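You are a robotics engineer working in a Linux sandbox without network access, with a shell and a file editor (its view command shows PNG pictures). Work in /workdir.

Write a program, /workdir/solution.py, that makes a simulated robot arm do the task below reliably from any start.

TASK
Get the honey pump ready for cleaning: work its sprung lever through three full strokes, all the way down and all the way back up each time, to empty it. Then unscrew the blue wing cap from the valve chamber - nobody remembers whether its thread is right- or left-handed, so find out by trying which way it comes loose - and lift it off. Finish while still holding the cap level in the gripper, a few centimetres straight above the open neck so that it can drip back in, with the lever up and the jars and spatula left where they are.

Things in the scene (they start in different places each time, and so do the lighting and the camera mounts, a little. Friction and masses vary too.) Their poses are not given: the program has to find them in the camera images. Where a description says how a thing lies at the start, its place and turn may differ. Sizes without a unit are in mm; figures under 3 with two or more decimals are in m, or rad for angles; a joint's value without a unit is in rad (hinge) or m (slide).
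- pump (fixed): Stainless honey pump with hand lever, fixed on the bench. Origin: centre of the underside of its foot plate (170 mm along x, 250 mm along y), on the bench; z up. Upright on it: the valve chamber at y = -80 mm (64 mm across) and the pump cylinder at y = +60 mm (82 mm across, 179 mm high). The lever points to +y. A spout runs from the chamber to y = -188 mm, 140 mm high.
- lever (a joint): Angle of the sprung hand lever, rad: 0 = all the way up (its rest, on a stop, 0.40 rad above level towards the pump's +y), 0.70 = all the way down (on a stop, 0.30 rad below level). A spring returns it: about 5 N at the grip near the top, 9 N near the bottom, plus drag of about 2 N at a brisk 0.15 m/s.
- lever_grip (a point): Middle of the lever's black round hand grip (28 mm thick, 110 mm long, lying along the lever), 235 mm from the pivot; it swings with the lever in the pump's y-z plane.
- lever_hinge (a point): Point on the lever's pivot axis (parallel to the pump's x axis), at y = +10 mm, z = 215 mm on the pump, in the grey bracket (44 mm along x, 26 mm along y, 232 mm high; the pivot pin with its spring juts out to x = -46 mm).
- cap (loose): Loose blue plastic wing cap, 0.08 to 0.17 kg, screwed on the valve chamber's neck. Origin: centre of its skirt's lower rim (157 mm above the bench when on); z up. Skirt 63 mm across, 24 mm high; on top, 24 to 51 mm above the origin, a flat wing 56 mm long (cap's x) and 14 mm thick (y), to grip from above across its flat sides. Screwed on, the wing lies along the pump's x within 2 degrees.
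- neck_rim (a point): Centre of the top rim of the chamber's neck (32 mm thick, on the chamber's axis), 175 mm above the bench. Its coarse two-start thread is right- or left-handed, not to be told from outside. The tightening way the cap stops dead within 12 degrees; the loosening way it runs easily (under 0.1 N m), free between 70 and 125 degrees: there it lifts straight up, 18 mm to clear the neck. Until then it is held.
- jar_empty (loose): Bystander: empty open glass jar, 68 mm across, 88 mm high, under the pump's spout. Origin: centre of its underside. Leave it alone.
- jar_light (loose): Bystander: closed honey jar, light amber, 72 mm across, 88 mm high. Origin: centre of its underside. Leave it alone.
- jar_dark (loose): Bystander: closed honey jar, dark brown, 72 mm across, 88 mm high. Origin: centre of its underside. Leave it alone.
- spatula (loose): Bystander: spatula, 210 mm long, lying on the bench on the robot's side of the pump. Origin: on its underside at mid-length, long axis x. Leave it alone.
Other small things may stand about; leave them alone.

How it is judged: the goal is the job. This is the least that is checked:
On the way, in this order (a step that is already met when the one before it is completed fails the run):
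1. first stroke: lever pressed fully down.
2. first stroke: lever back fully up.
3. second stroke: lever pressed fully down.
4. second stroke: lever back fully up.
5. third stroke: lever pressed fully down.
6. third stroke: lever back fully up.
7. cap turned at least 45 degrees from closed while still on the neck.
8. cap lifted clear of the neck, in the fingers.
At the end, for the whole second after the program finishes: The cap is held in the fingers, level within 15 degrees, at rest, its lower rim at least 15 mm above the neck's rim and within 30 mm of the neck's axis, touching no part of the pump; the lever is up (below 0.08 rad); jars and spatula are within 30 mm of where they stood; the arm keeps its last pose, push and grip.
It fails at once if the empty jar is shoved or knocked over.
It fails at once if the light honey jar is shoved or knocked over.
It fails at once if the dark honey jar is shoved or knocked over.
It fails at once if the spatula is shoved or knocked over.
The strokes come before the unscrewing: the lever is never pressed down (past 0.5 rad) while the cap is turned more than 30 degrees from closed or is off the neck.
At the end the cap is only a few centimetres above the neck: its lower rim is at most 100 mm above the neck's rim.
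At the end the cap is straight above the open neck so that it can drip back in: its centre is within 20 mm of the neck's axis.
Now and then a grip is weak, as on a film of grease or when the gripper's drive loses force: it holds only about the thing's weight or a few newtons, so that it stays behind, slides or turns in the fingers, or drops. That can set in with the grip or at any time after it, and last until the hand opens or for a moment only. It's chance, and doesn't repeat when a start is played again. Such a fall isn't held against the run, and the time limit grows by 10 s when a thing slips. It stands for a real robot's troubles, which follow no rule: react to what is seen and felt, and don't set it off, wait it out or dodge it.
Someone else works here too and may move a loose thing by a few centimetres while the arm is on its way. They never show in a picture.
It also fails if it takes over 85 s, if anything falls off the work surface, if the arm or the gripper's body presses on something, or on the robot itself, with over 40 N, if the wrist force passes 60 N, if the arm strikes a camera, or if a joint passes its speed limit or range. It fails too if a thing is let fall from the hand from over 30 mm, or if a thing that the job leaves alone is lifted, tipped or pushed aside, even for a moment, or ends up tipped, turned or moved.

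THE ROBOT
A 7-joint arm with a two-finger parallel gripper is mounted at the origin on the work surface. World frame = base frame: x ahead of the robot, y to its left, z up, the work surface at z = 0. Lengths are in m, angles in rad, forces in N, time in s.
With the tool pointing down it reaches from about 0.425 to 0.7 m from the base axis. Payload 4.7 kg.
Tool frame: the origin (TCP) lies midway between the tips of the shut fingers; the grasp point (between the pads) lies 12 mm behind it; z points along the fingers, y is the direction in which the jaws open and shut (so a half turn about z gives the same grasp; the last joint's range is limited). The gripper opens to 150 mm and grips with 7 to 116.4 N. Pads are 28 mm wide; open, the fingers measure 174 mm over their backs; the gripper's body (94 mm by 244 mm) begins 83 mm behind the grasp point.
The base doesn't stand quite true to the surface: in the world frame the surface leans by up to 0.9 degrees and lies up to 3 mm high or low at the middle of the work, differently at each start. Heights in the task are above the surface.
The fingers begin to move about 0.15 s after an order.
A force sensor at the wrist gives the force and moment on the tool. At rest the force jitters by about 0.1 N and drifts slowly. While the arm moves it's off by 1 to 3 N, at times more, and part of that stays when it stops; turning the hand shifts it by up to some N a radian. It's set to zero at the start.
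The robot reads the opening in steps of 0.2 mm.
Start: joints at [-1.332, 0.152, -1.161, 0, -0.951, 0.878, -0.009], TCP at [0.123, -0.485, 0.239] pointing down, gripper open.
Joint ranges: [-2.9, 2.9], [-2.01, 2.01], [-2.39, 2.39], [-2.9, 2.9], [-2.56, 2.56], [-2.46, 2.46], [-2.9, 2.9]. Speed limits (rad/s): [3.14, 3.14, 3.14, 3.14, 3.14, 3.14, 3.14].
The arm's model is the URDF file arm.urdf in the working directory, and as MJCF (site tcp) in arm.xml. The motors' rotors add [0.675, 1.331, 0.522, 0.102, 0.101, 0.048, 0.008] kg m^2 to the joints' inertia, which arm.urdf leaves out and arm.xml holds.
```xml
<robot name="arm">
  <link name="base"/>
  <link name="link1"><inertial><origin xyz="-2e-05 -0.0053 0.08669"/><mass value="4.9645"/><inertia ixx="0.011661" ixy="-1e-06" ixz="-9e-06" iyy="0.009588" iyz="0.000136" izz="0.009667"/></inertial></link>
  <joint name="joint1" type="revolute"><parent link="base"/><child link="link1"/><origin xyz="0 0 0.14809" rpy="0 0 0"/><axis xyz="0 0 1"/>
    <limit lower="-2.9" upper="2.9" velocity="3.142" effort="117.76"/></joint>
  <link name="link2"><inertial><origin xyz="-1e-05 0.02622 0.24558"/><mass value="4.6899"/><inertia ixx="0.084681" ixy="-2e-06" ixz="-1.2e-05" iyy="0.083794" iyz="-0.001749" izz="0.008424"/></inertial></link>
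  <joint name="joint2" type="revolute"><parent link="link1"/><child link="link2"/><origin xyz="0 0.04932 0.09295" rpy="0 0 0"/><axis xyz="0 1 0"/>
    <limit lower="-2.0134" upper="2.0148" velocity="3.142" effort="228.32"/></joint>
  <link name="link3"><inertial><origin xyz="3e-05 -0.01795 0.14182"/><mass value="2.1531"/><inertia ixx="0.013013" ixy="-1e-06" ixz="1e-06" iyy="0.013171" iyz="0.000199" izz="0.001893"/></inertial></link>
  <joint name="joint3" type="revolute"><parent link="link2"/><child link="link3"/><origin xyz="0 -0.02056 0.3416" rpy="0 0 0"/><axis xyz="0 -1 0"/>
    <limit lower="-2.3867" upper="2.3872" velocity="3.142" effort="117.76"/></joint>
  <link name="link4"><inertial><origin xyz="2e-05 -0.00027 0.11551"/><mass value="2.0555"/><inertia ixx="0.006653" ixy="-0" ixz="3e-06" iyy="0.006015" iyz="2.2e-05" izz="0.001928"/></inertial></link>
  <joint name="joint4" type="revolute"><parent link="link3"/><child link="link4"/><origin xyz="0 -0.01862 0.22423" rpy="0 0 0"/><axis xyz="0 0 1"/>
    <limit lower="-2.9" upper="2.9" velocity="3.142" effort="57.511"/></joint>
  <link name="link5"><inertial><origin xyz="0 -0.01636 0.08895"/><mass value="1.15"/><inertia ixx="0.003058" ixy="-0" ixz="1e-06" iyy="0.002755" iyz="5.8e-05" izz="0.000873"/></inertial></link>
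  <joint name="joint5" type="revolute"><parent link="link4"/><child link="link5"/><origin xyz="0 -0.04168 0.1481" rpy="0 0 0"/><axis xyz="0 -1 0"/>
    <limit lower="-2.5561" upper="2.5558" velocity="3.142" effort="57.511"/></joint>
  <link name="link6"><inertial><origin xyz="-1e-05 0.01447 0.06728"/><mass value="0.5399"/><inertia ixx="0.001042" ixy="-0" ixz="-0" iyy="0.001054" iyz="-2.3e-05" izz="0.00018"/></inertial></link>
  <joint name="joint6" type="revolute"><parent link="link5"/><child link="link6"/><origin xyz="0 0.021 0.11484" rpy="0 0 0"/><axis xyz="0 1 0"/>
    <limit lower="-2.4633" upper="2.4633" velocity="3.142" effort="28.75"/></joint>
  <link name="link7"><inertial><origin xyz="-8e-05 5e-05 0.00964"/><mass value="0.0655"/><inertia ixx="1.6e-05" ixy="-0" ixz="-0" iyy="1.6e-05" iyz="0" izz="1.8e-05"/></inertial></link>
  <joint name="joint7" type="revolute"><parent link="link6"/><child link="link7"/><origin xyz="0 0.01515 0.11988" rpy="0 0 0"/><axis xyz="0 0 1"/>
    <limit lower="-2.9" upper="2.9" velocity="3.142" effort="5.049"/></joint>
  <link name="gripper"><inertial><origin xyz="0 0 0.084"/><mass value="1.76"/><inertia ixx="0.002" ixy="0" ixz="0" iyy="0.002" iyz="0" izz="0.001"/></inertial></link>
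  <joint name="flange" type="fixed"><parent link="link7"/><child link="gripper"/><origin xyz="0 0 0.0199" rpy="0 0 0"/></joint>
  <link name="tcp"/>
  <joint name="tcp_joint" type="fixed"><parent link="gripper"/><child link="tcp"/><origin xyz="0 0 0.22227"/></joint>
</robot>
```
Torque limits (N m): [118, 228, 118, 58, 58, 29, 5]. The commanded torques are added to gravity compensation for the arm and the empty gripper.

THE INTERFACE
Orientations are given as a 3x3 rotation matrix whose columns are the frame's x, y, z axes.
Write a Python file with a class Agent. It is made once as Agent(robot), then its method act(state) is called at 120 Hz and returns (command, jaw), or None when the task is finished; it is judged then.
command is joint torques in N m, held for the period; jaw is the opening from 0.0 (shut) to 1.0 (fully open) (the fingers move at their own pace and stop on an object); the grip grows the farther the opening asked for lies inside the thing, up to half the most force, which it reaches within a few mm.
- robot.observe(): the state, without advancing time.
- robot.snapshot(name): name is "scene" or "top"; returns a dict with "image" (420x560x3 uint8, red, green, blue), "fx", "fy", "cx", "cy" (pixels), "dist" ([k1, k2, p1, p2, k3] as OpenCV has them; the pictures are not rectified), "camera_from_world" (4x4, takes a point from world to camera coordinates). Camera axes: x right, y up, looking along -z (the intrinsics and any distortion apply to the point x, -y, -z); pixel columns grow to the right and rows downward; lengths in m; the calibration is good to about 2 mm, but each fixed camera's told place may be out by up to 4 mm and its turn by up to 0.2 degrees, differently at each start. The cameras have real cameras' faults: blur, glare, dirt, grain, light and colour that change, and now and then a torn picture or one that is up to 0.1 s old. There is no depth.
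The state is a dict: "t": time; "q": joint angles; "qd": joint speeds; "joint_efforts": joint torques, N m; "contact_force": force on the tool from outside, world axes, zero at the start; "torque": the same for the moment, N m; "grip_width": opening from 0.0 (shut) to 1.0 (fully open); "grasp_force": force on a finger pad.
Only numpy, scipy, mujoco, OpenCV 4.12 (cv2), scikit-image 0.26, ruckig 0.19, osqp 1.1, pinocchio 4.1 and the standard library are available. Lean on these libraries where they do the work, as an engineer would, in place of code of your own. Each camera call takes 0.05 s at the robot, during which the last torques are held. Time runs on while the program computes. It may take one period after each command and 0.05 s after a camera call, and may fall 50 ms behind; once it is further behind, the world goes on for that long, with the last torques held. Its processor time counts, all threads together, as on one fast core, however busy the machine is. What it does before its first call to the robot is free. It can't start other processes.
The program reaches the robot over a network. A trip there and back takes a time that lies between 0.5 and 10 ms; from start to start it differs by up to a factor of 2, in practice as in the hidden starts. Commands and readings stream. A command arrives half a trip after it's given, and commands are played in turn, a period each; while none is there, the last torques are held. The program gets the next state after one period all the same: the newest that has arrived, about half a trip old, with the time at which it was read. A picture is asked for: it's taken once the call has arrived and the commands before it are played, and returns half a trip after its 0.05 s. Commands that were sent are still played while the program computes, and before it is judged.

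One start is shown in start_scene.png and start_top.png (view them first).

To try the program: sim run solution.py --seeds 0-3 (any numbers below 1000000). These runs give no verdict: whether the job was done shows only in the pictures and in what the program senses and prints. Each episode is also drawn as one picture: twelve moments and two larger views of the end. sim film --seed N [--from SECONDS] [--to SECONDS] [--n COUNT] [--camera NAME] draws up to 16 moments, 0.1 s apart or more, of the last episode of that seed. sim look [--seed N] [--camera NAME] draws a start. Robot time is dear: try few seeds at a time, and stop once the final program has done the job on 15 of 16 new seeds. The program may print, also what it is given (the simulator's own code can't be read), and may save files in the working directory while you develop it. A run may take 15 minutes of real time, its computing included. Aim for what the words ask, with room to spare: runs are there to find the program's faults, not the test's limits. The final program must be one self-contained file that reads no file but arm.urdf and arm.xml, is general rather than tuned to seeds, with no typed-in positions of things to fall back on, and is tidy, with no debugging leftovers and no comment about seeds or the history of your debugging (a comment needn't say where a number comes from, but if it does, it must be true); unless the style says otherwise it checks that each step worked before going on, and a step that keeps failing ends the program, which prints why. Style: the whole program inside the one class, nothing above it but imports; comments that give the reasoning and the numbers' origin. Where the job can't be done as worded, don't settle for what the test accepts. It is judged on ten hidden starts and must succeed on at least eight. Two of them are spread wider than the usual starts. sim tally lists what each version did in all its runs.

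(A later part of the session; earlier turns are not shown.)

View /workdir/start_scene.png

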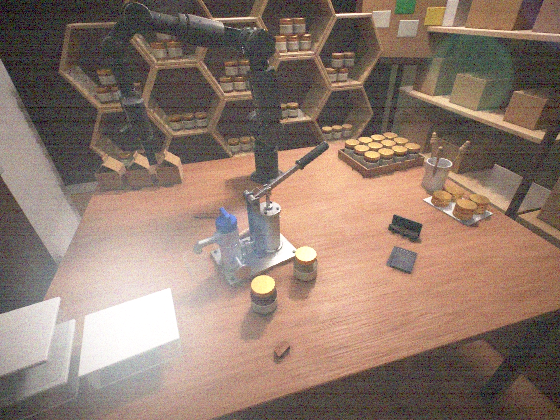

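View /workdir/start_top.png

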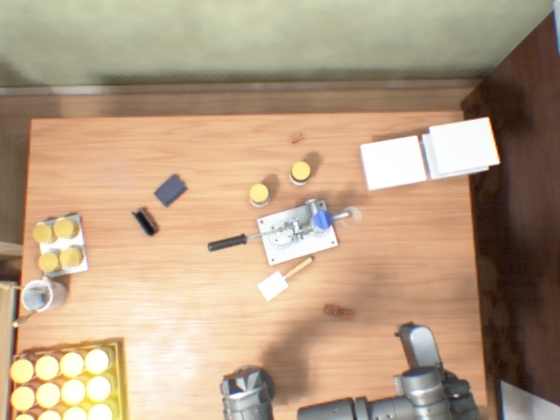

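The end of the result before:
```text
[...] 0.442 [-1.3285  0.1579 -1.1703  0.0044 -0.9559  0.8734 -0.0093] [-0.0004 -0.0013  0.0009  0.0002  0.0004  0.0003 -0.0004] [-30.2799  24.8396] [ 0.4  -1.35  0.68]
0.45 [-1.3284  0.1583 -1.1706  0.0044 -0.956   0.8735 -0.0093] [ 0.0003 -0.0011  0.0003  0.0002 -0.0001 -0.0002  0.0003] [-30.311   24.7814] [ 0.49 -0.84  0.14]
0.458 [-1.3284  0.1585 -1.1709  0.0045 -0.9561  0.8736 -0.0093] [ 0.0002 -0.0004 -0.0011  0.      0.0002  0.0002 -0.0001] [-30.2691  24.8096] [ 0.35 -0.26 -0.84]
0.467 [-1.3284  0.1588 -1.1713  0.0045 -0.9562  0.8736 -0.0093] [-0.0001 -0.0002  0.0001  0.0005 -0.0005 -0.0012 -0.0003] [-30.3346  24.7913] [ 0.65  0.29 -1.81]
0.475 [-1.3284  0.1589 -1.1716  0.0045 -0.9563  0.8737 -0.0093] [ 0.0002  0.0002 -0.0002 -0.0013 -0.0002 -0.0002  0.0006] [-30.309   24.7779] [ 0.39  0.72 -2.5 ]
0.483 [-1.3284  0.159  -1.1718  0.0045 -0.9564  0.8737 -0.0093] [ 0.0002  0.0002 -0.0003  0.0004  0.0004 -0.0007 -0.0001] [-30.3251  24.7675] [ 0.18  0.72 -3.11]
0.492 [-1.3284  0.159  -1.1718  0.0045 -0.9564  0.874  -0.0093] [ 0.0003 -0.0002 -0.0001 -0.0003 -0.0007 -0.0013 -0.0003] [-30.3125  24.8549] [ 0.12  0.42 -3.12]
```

```bash
cd /workdir; cat > dev/mont.py <<'E'
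import pickle,cv2,numpy as np
for n in ['scene','top']:
    ims=[]
    for k in range(16):
        d=pickle.load(open(f'dev/data/s{k}.pkl','rb'))
        im=d[n][0]['image'][...,::-1].copy()
        im=im[60:360,110:470] if n=='scene' else im[90:390,100:460]
        im=im.copy(); cv2.putText(im,str(k),(5,20),0,.7,(0,255,0),2); ims.append(im)
    cv2.imwrite(f'/tmp/{n}.png',np.vstack([np.hstack(ims[i*4:i*4+4]) for i in range(4)]))
E
python dev/mont.py
```

View /tmp/scene.png

View /tmp/top.png

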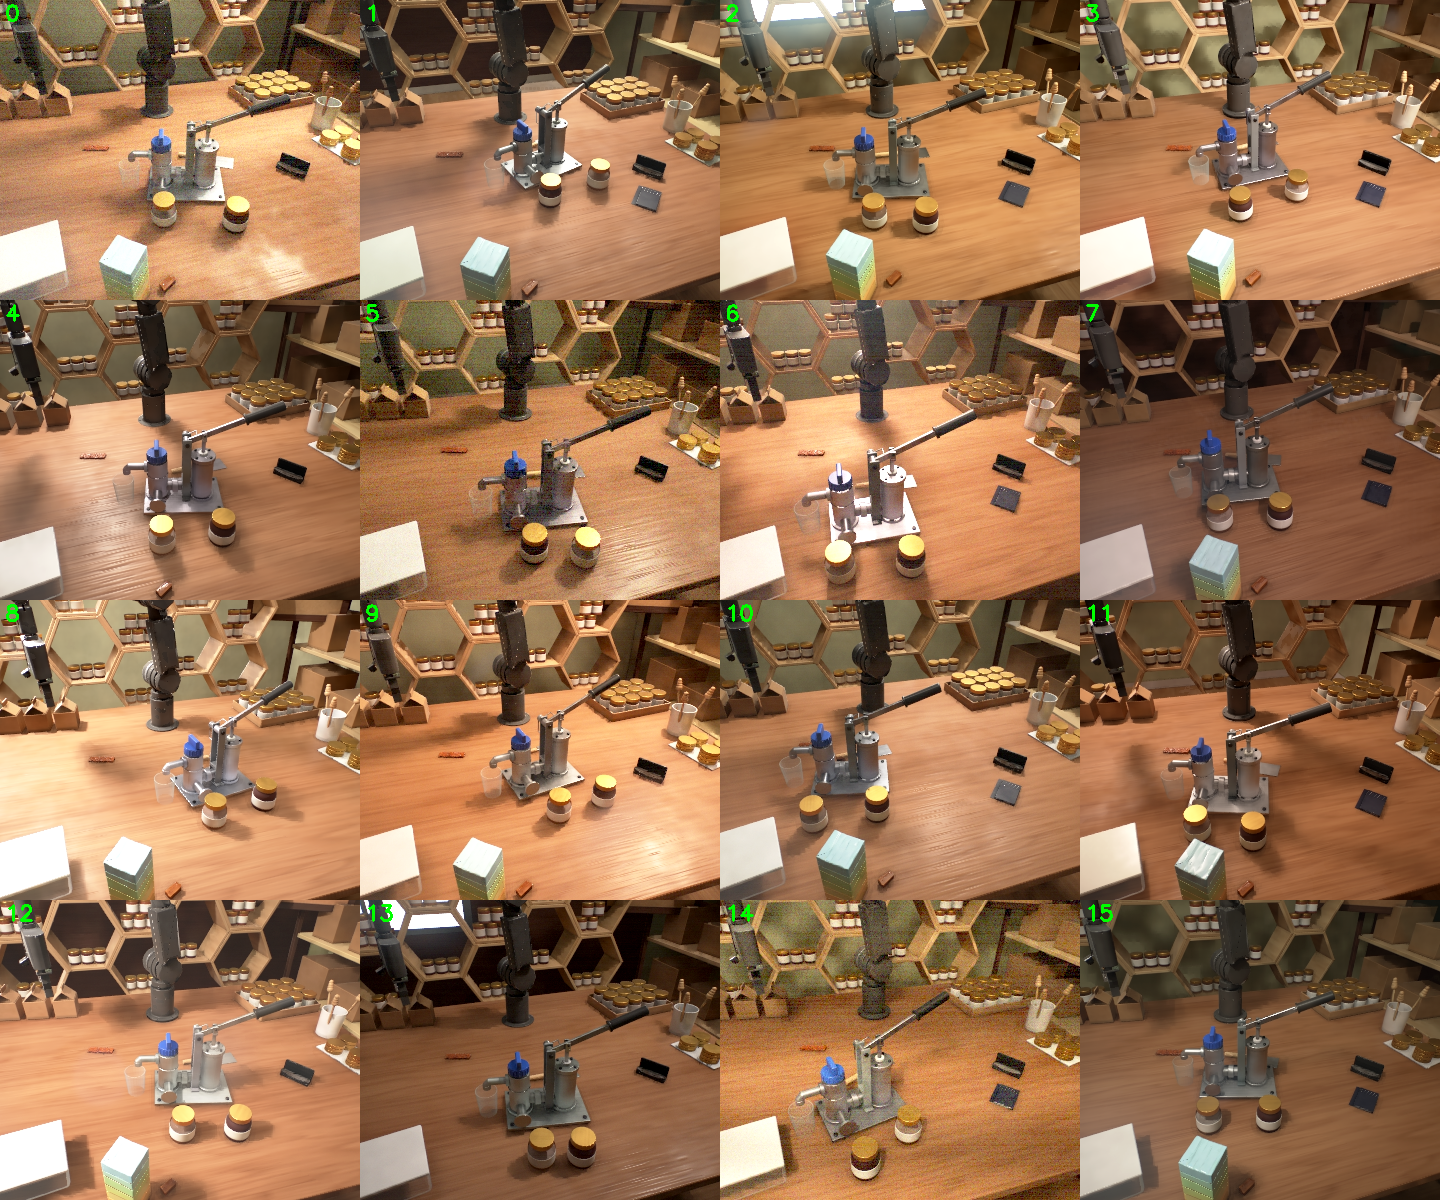

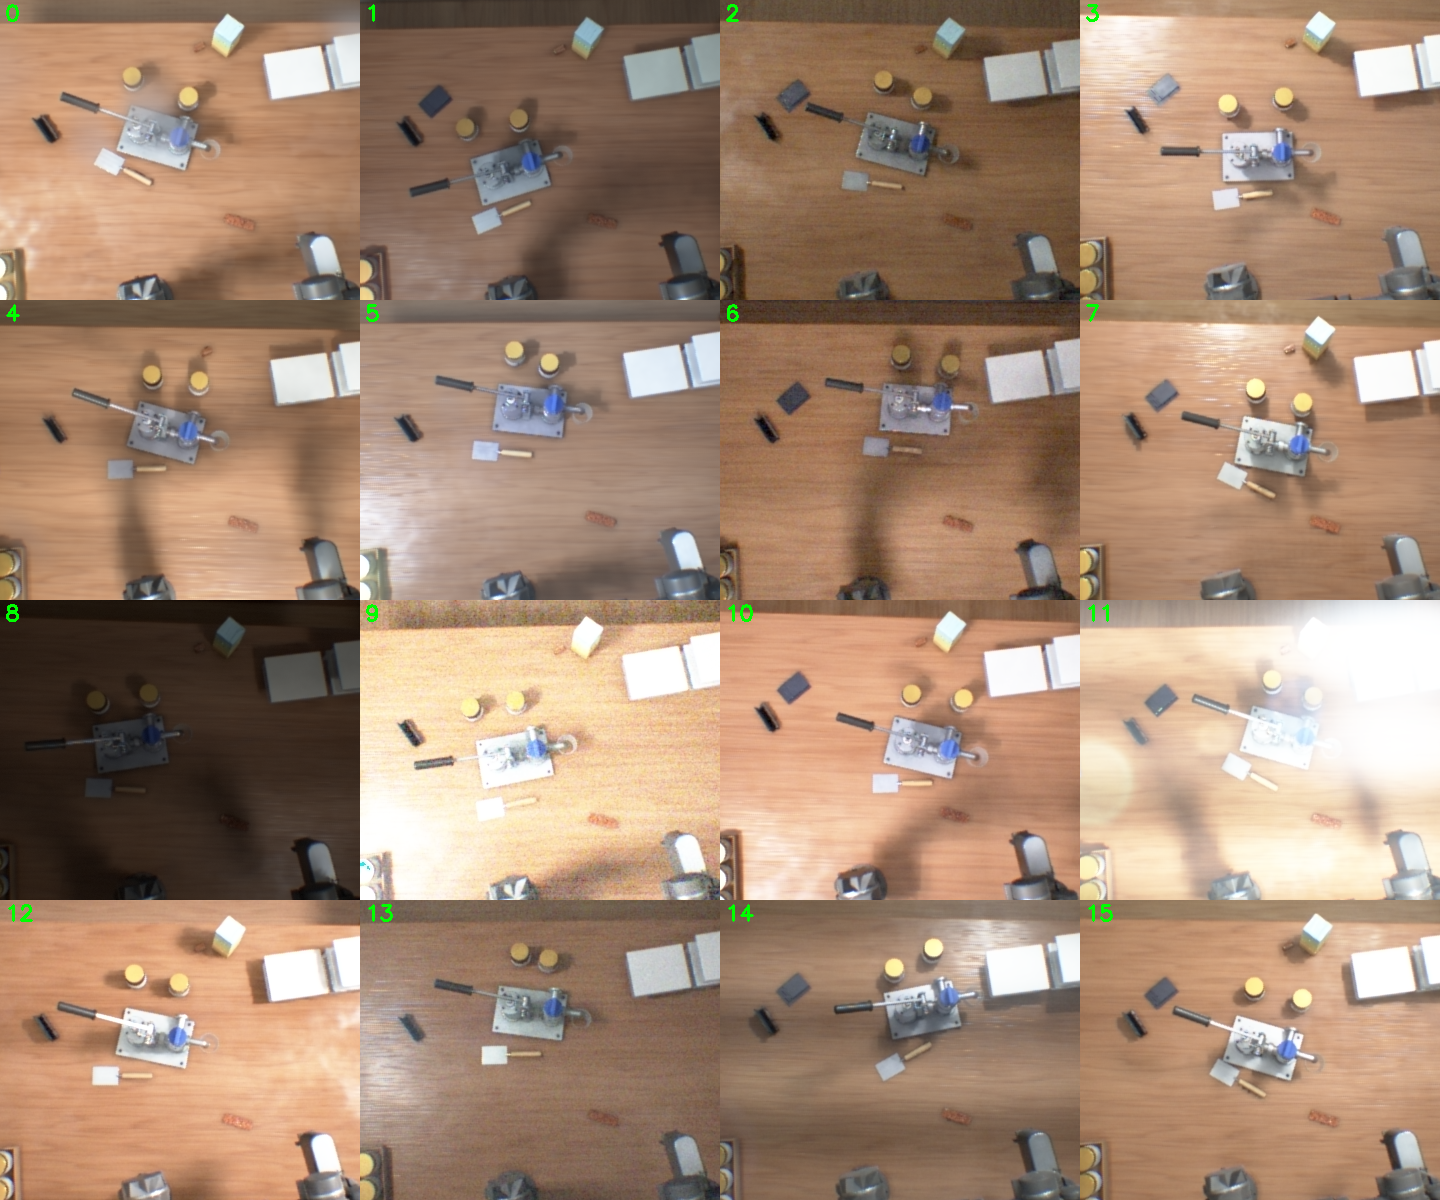

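```bash
cd /workdir; cat > dev/feat.py <<'E'
import pickle,cv2,numpy as np
rows=[]
for k in [0,5,6,7,8,9,11,13]:
    d=pickle.load(open(f'dev/data/s{k}.pkl','rb')); r=[]
    for n in ['scene','top']:
        im=np.median([s['image'] for s in d[n]],axis=0).astype(np.float32)
        im=im[110:290,170:410] if n=='scene' else im[140:320,120:360]
        R,G,B=cv2.split(cv2.GaussianBlur(im,(0,0),.7))
        blue=(B-np.maximum(R,G))/(R+G+B+30)
        grey=(B-R)/(R+G+B+30)
        nm=lambda a:cv2.cvtColor(cv2.normalize(a,None,0,255,cv2.NORM_MINMAX).astype(np.uint8),cv2.COLOR_GRAY2BGR)
        r+=[im[...,::-1].astype(np.uint8),nm(blue),nm(np.log(R+10))]
    rows.append(np.hstack(r))
cv2.imwrite('/tmp/f.png',np.vstack(rows))
E
python dev/feat.py
```

View /tmp/f.png

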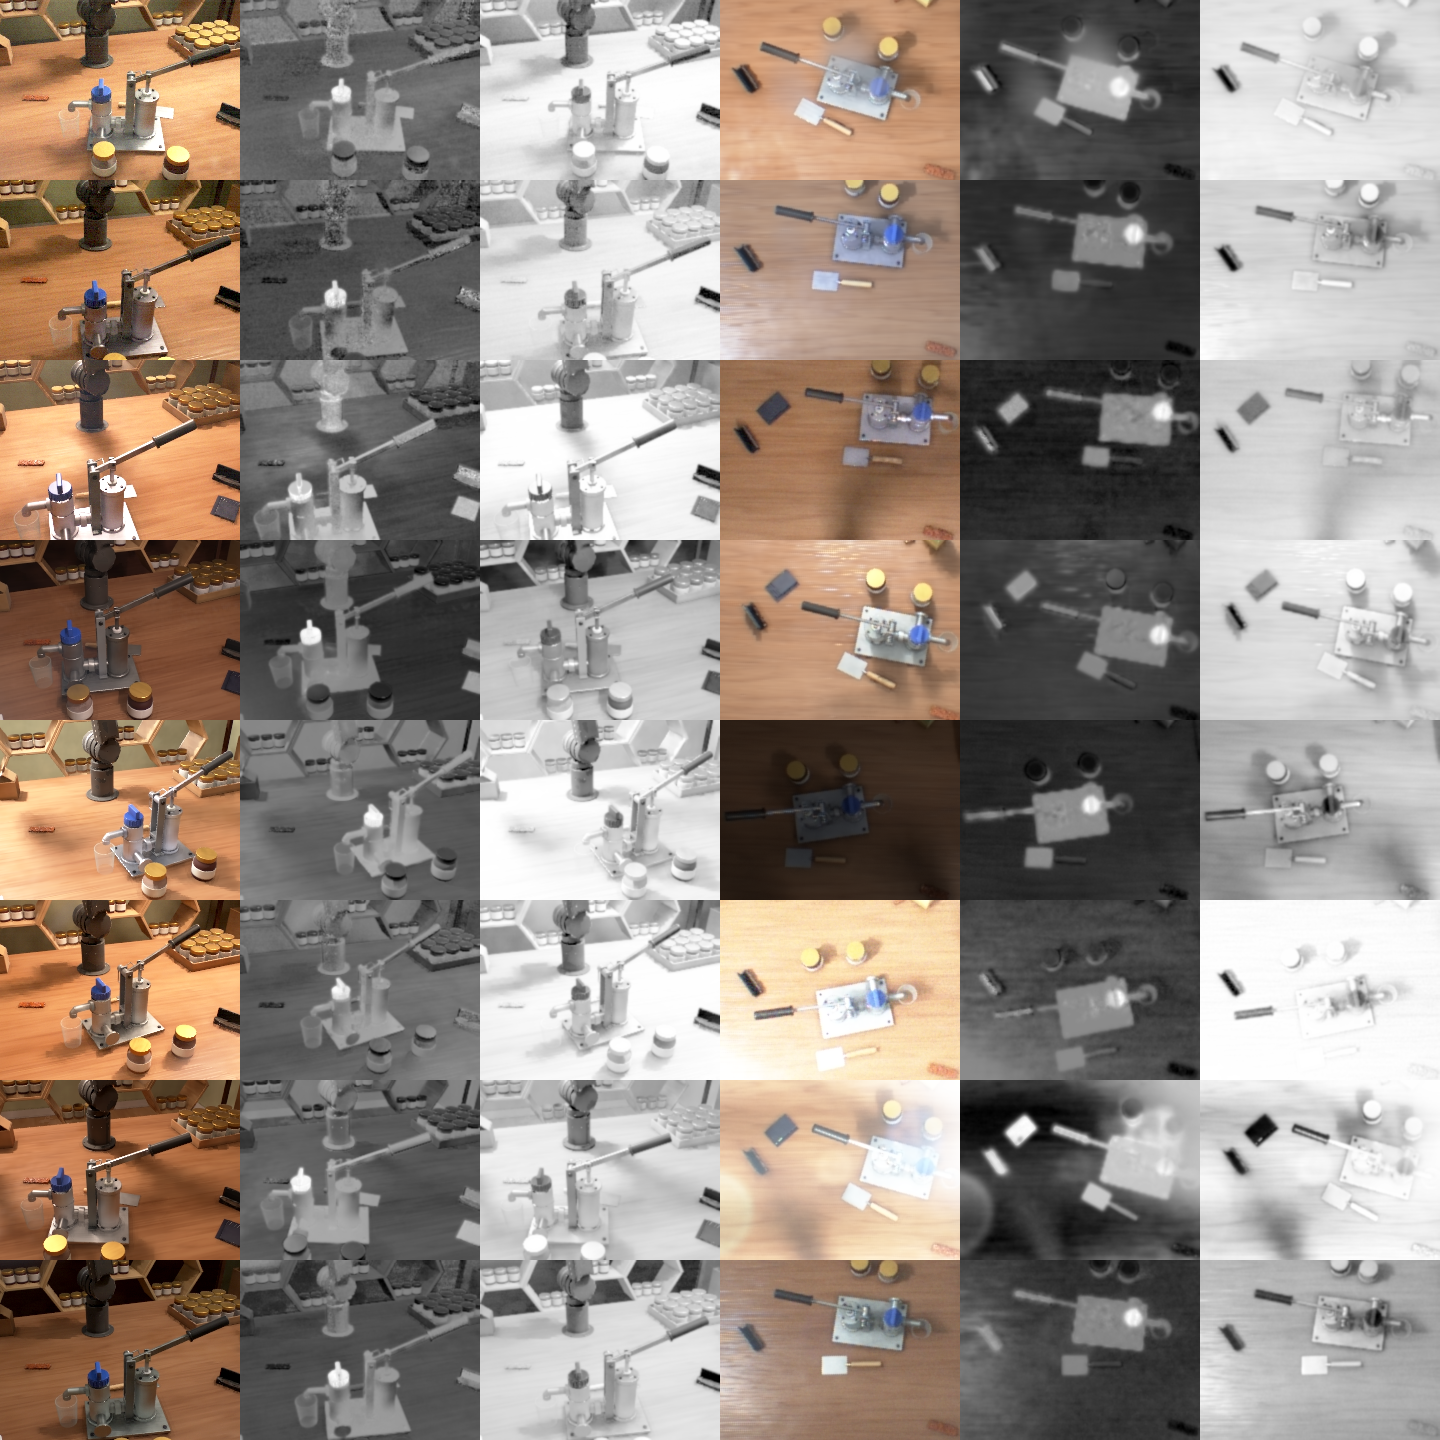

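```bash
cd /workdir; cat > dev/vis.py <<'E'
import pickle,cv2,numpy as np,time,sys
from scipy.optimize import least_squares
from scipy.spatial.transform import Rotation
from scipy.ndimage import maximum_filter
class V:
    def __init__(s):
        def box(c,h): return np.array(c)+np.array(h)*np.array([[a,b,d] for a in(-1,1) for b in (-1,1) for d in (-1,1)])
        def rod(a,b,r):
            a,b=np.array(a,float),np.array(b,float); ax=(b-a)/np.linalg.norm(b-a)
            u=np.array([1.,0,0]); v=np.cross(ax,u); t=np.linspace(0,2*np.pi,16,endpoint=False)[:,None]
            ring=r*(np.cos(t)*u+np.sin(t)*v); return np.vstack([a+ring,b+ring])
        H=np.array([0,.01,.215]); L=np.array([0,np.cos(.4),np.sin(.4)])
        s.shapes={'steel':[box([0,0,.005],[.085,.125,.005]),rod([0,-.08,0],[0,-.08,.157],.032),rod([0,.06,0],[0,.06,.179],.041),box([0,.01,.116],[.022,.013,.116]),rod(H,H+.18*L,.006),rod([0,-.08,.13],[0,-.188,.13],.01)],
         'grip':[rod(H+.18*L,H+.29*L,.014)],
         'cap':[rod([0,-.08,.157],[0,-.08,.181],.0315),box([0,-.08,.1945],[.028,.007,.0135])]}
        s.anch={'cap':(np.array([0,-.08,.18]),.05),'grip':(H+.235*L,.075),'steel':(np.array([0,0,.005]),.17)}
    def view(s,shots):
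        im=np.median([x['image'] for x in shots],axis=0).astype(np.float32)
        R,G,B=cv2.split(cv2.GaussianBlur(im,(0,0),.7))
        v=dict(shots[0]); v['blue']=(B-np.maximum(R,G))/(R+G+B+30); v['dark']=-np.log(R+10); v['im']=im
        return v
    def proj(s,v,P):
        T=v['camera_from_world']; c=(np.atleast_2d(P)@T[:3,:3].T+T[:3,3])*[1,-1,-1]
        x=c[:,:2]/c[:,2:]; r2=(x*x).sum(1,keepdims=True); k1,k2,p1,p2,k3=v['dist']
        x=x*(1+r2*(k1+r2*(k2+r2*k3)))+2*x.prod(1,keepdims=True)*[p1,p2]+(r2+2*x*x)*[p2,p1]
        return x*[v['fx'],v['fy']]+[v['cx'],v['cy']]
    def place(s,pose,P):
        c,n=np.cos(pose[3]),np.sin(pose[3]); return P@np.array([[c,n,0],[-n,c,0],[0,0,1]])+pose[:3]
    def render(s,v,pose,levels):
        im=np.zeros(v['blue'].shape,np.uint8)
        for k,l in levels.items():
            for P in s.shapes[k]:
                cv2.fillConvexPoly(im,cv2.convexHull(np.round(s.proj(v,s.place(pose,P))*16).astype(np.int32)),l,cv2.LINE_AA,4)
        return im
    def match(s,v,pose,part,reach):
        a,rad=s.anch[part]; p=s.place(pose,a); uv=s.proj(v,p)[0]
        dist=np.linalg.norm(v['camera_from_world'][:3]@np.r_[p,1]); 
        pts=np.vstack([s.proj(v,s.place(pose,P)) for P in s.shapes[part]])
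        x0,y0=np.maximum(np.floor(pts.min(0)-4).astype(int),reach); x1,y1=np.minimum(np.ceil(pts.max(0)+5).astype(int),np.array([560,420])-reach)
        if x1-x0<8 or y1-y0<8: return uv,0.,dist
        cues=[('blue',{'steel':120,'grip':120,'cap':255})]
        if part=='grip': cues.append(('dark',{'grip':255}))
        if part=='cap': cues.append(('dark',{'cap':255}))
        sc=0
        for f,l in cues:
            t=cv2.GaussianBlur(s.render(v,pose,l)[y0:y1,x0:x1].astype(np.float32),(0,0),1.)
            sc=sc+cv2.matchTemplate(v[f][y0-reach:y1+reach,x0-reach:x1+reach],t,cv2.TM_CCOEFF_NORMED)*(1 if len(cues)==1 else (.5 if part=='grip' else (1 if f=='blue' else 0)))
        j,i=np.unravel_index(sc[1:-1,1:-1].argmax(),(2*reach-1,)*2); i+=1;j+=1
        par=lambda a,b,c: np.clip(.5*(a-c)/min(a-2*b+c,-1e-6),-1,1)
        return uv+[i-reach+par(*sc[j,i-1:i+2]),j-reach+par(*sc[j-1:j+2,i])],float(sc[j,i]),dist
    def coarse(s,views):
        X,Y=np.meshgrid(np.arange(.2,1.,.006),np.arange(-.6,.6,.006)); P=np.c_[X.ravel(),Y.ravel(),np.full(X.size,.18)]
        tot=0
        for v in views:
            d=cv2.GaussianBlur(v['blue'],(0,0),4)-cv2.GaussianBlur(v['blue'],(0,0),12)
            uv=s.proj(v,P).astype(np.float32).reshape(*X.shape,2)
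            r=cv2.remap(d,uv,None,cv2.INTER_LINEAR); tot=tot+r/r.max()
        pk=np.flatnonzero(maximum_filter(tot,9)==tot); pk=pk[np.argsort(-tot.ravel()[pk])[:3]]
        out=[]
        for k in pk:
            for yaw in np.radians(np.arange(-180,180,8)):
                pose=np.r_[P[k,:2]+.08*np.array([-np.sin(yaw),np.cos(yaw)]),0,yaw]
                sc=0
                for v in views:
                    u,w=np.clip(s.proj(v,P[k])[0].astype(int),0,[559,419]); win=np.s_[max(w-100,0):w+100:2,max(u-140,0):u+140:2]
                    t=s.render(v,pose,{'steel':120,'grip':120,'cap':255})[win].astype(np.float32)
                    sc+=cv2.matchTemplate(np.ascontiguousarray(v['blue'][win]),t,cv2.TM_CCOEFF_NORMED)[0,0]
                out.append((sc,pose,tot.ravel()[k]))
        out.sort(key=lambda a:-a[0]); s.dbg=[(round(o[0],2),round(o[2],2)) for o in out[:1]]+[round(x,2) for x in tot.ravel()[pk]]
        return out[0][1]
    def fit(s,views,pose):
        for reach in (12,6,4):
            obs=[(i,part,*s.match(v,pose,part,reach)) for i,v in enumerate(views) for part in s.anch]
            def res(z):
                r=[z[2]/.002]+list(z[4:]/.003)
                for i,part,uv,sc,dist in obs:
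                    v=views[i]; k=dist/v['fx']
                    e=(s.proj(v,s.place(z,s.anch[part][0]))[0]-uv)*k+z[4+2*i:6+2*i]
                    r+=list(e/.0015*np.clip((sc-.3)/.5,0,1))
                return r
            z=least_squares(res,np.r_[pose,np.zeros(4)],loss='soft_l1',x_scale=.01); pose=z.x[:4]
        return pose,obs,z
if __name__=='__main__':
    np.set_printoptions(precision=1,suppress=True,linewidth=200); cv2.setNumThreads(1)
    s=V(); ims=[]
    for k in range(16):
        d=pickle.load(open(f'dev/data/s{k}.pkl','rb')); t=time.time()
        views=[s.view(d[n]) for n in('scene','top')]; p0=s.coarse(views); t1=time.time(); p,obs,z=s.fit(views,p0)
        print(k,f'{t1-t:.2f} {time.time()-t1:.2f}',p*[1e3,1e3,1e3,57.3],(p0-p)*[1e3,1e3,1e3,57.3],z.x[4:]*1e3,[round(o[3],2) for o in obs],z.fun[5:],np.array(s.dbg[1:]))
        for v in views:
            im=cv2.resize(np.clip(v['im'][...,::-1],0,255).astype(np.uint8),None,fx=2,fy=2,interpolation=cv2.INTER_CUBIC)
            for kk,c in (('steel',(0,255,0)),('grip',(0,255,255)),('cap',(0,0,255))):
                for P in s.shapes[kk][:1 if kk=='steel' else 9]: cv2.polylines(im,[cv2.convexHull(np.round(((s.proj(v,s.place(p,P))+.5)*2-.5)*16).astype(np.int32))],True,c,1,cv2.LINE_AA,4)
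            u,w=(s.proj(v,s.place(p,np.array([0,.06,.15])))[0]*2).astype(int); ims.append(im[w-125:w+135,u-180:u+180])
    cv2.imwrite('/tmp/f.png',np.vstack([np.hstack(ims[i*4:i*4+4]) for i in range(6)]))
E
python dev/vis.py
```

View /tmp/f.png

```text
0 0.45 0.08 [544.2 -27.9   0.5 -16.2] [-3.6 -1.8 -0.5  4.2] [-1.2 -7.5 -0.7 -8.8] [0.95, 0.68, 0.78, 0.94, 0.93, 0.85] [ 0.2 -1.7  1.2  1.  -0.7  1.4  0.7 -0.5 -2.6  0.1  0.5  1.4] [1.8 1.1 1.1]
1 0.42 0.09 [427.9  10.2  -0.7  15.5] [-3.3 -7.   0.7  4.5] [-3.8  0.7 -3.8 -0.4] [0.88, 0.5, 0.76, 0.96, 0.93, 0.97] [-0.1 -0.9 -0.5  0.   1.2  0.8  0.5  0.1 -0.9  0.2  0.7 -0.2] [2.  0.9 0.8]
2 0.39 0.09 [526.2 -94.1  -0.6 -13.4] [ 2.4 -1.7  0.6  1.4] [ 0.4 -0.8  0.7 -2.5] [0.95, 0.68, 0.8, 0.94, 0.88, 0.93] [-0.2 -1.1  4.5 -0.  -0.8  2.2  0.3 -0.5 -7.4 -0.1  0.8  2. ] [2.  1.  0.7]
3 0.40 0.06 [457.4 -71.9  -2.9   3.8] [ 7.  -4.3  2.9  0.2] [ 1.4  2.1  1.3 -0. ] [0.93, 0.55, 0.77, 0.96, 0.85, 0.96] [-0.6 -0.7  2.5 -1.4 -0.1  1.1  0.2 -1.2 -2.3 -0.   0.7  1.3] [1.9 0.9 0.7]
4 0.40 0.13 [572.7 -34.3   0.6 -14.4] [-2.1 -1.5 -0.6  2.4] [-2.4 -5.5 -1.5 -2.1] [0.95, 0.69, 0.75, 0.96, 0.92, 0.93] [ 0.4 -0.3 -0.7 -0.1  0.5  3.5  0.9  0.1 -2.9 -0.5  0.6  0.9] [2.  0.9 0.8]
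5 0.41 0.09 [635.2 -71.6  -0.7  -7.2] [-3.6 -4.6  0.7  3.2] [-0.8 -0.4 -0.5 -2.7] [0.93, 0.64, 0.78, 0.95, 0.95, 0.96] [-0.  -1.3  2.2 -0.  -0.6  2.1  0.6 -0.5 -4.   0.1  0.7  0.8] [2.  0.8 0.7]
6 0.40 0.07 [ 655.2 -162.6   -1.1   -4.4] [ 6.4 -3.6  1.1  0.4] [-0.1  0.1  0.4 -2.5] [0.92, 0.81, 0.77, 0.96, 0.93, 0.95] [-0.5 -1.2  1.3 -0.2 -0.4  2.8  0.8 -0.1 -2.4  0.3  0.2  0.2] [1.9 1.  1. ]
7 0.36 0.07 [ 515.8 -128.6   -0.2   -8.7] [ 6.8 -3.1  0.2 -3.3] [ 1.  -2.3  2.  -3.7] [0.97, 0.74, 0.81, 0.96, 0.91, 0.9] [-0.7 -0.6  2.   0.  -0.4  1.2 -0.  -0.6 -4.5 -0.   1.   2.4] [2.  0.8 0.7]
8 0.36 0.07 [517.7  57.3  -1.5  10.1] [ 1.7 -3.   1.5  1.9] [1.2 2.1 1.  0.3] [0.95, 0.63, 0.79, 0.94, 0.89, 0.97] [-0.6 -0.9  0.1 -0.8  0.2  1.3  0.2 -0.2 -0.3  0.1 -0.   0. ] [2.  0.9 0.9]
9 0.37 0.07 [485.3  -5.3   0.1   9.6] [ 4.1 -6.5 -0.1  2.4] [-0.7 -2.  -0.4 -2.1] [0.9, 0.51, 0.76, 0.92, 0.7, 0.93] [-0.6 -0.9  0.4  0.1  0.6  3.6  0.1 -0.1 -1.6  0.5  0.8 -0. ] [2.  1.  0.9]
10 0.36 0.06 [ 489.6 -189.5   -0.9  -12.1] [ 3.  -2.2  0.9  0.1] [ 0.7 -0.5  1.4 -2.3] [0.96, 0.76, 0.82, 0.97, 0.91, 0.92] [-0.3 -0.9  3.7 -0.1 -1.1  1.9  0.4 -0.1 -3.4 -0.1  0.4  0.5] [2.  0.9 0.9]
11 0.34 0.06 [ 544.  -153.1   -3.2  -15.9] [2.6 3.4 3.2 3.9] [-0.   1.9  0.2 -1.1] [0.94, 0.74, 0.84, 0.86, 0.92, 0.54] [-0.4 -0.9  1.8 -0.6 -0.4  1.8  1.2  0.1 -1.2 -0.3 -0.1  1.1] [1.1 1.  0.8]
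12 0.36 0.07 [541.3 -16.2  -2.6 -10.9] [ 5.4 -1.6  2.6 -1.1] [-0.6  1.8 -0.7 -0.4] [0.96, 0.78, 0.87, 0.93, 0.93, 0.93] [ 0.2 -0.2  0.3 -1.4 -0.3  1.   1.3 -0.3 -0.9 -0.7 -0.   2.2] [1.9 1.  1. ]
13 0.37 0.08 [629.7 -57.5  -0.   -8.1] [ 1.9 -0.7  0.   4.1] [-2.2 -1.7 -1.6 -7.3] [0.95, 0.69, 0.85, 0.93, 0.94, 0.96] [-0.4 -1.3  1.1  0.4  0.   1.3  0.4 -0.3 -1.9  0.3  1.1  0.5] [2.  0.7 0.7]
14 0.35 0.06 [ 621.5 -183.    -1.6   12.8] [ 5.9 -2.7  1.6 -0.8] [-1.1  1.1 -0.4 -3. ] [0.96, 0.84, 0.85, 0.95, 0.84, 0.94] [-0.8 -0.1  1.4 -1.5 -0.   1.1  0.3 -0.3 -0.4  0.2  0.1  0.5] [2.  1.1 0.9]
15 0.36 0.07 [495.1 -95.2  -2.3 -15.5] [ 3.5 -0.6  2.3  3.5] [-1.5  2.3 -1.4 -0.5] [0.96, 0.72, 0.84, 0.94, 0.9, 0.89] [-0.2 -2.1  2.1  0.3 -0.4  0.4  0.5 -0.7 -3.7 -0.1  1.2  1.2] [1.9 0.9 0.7]
```

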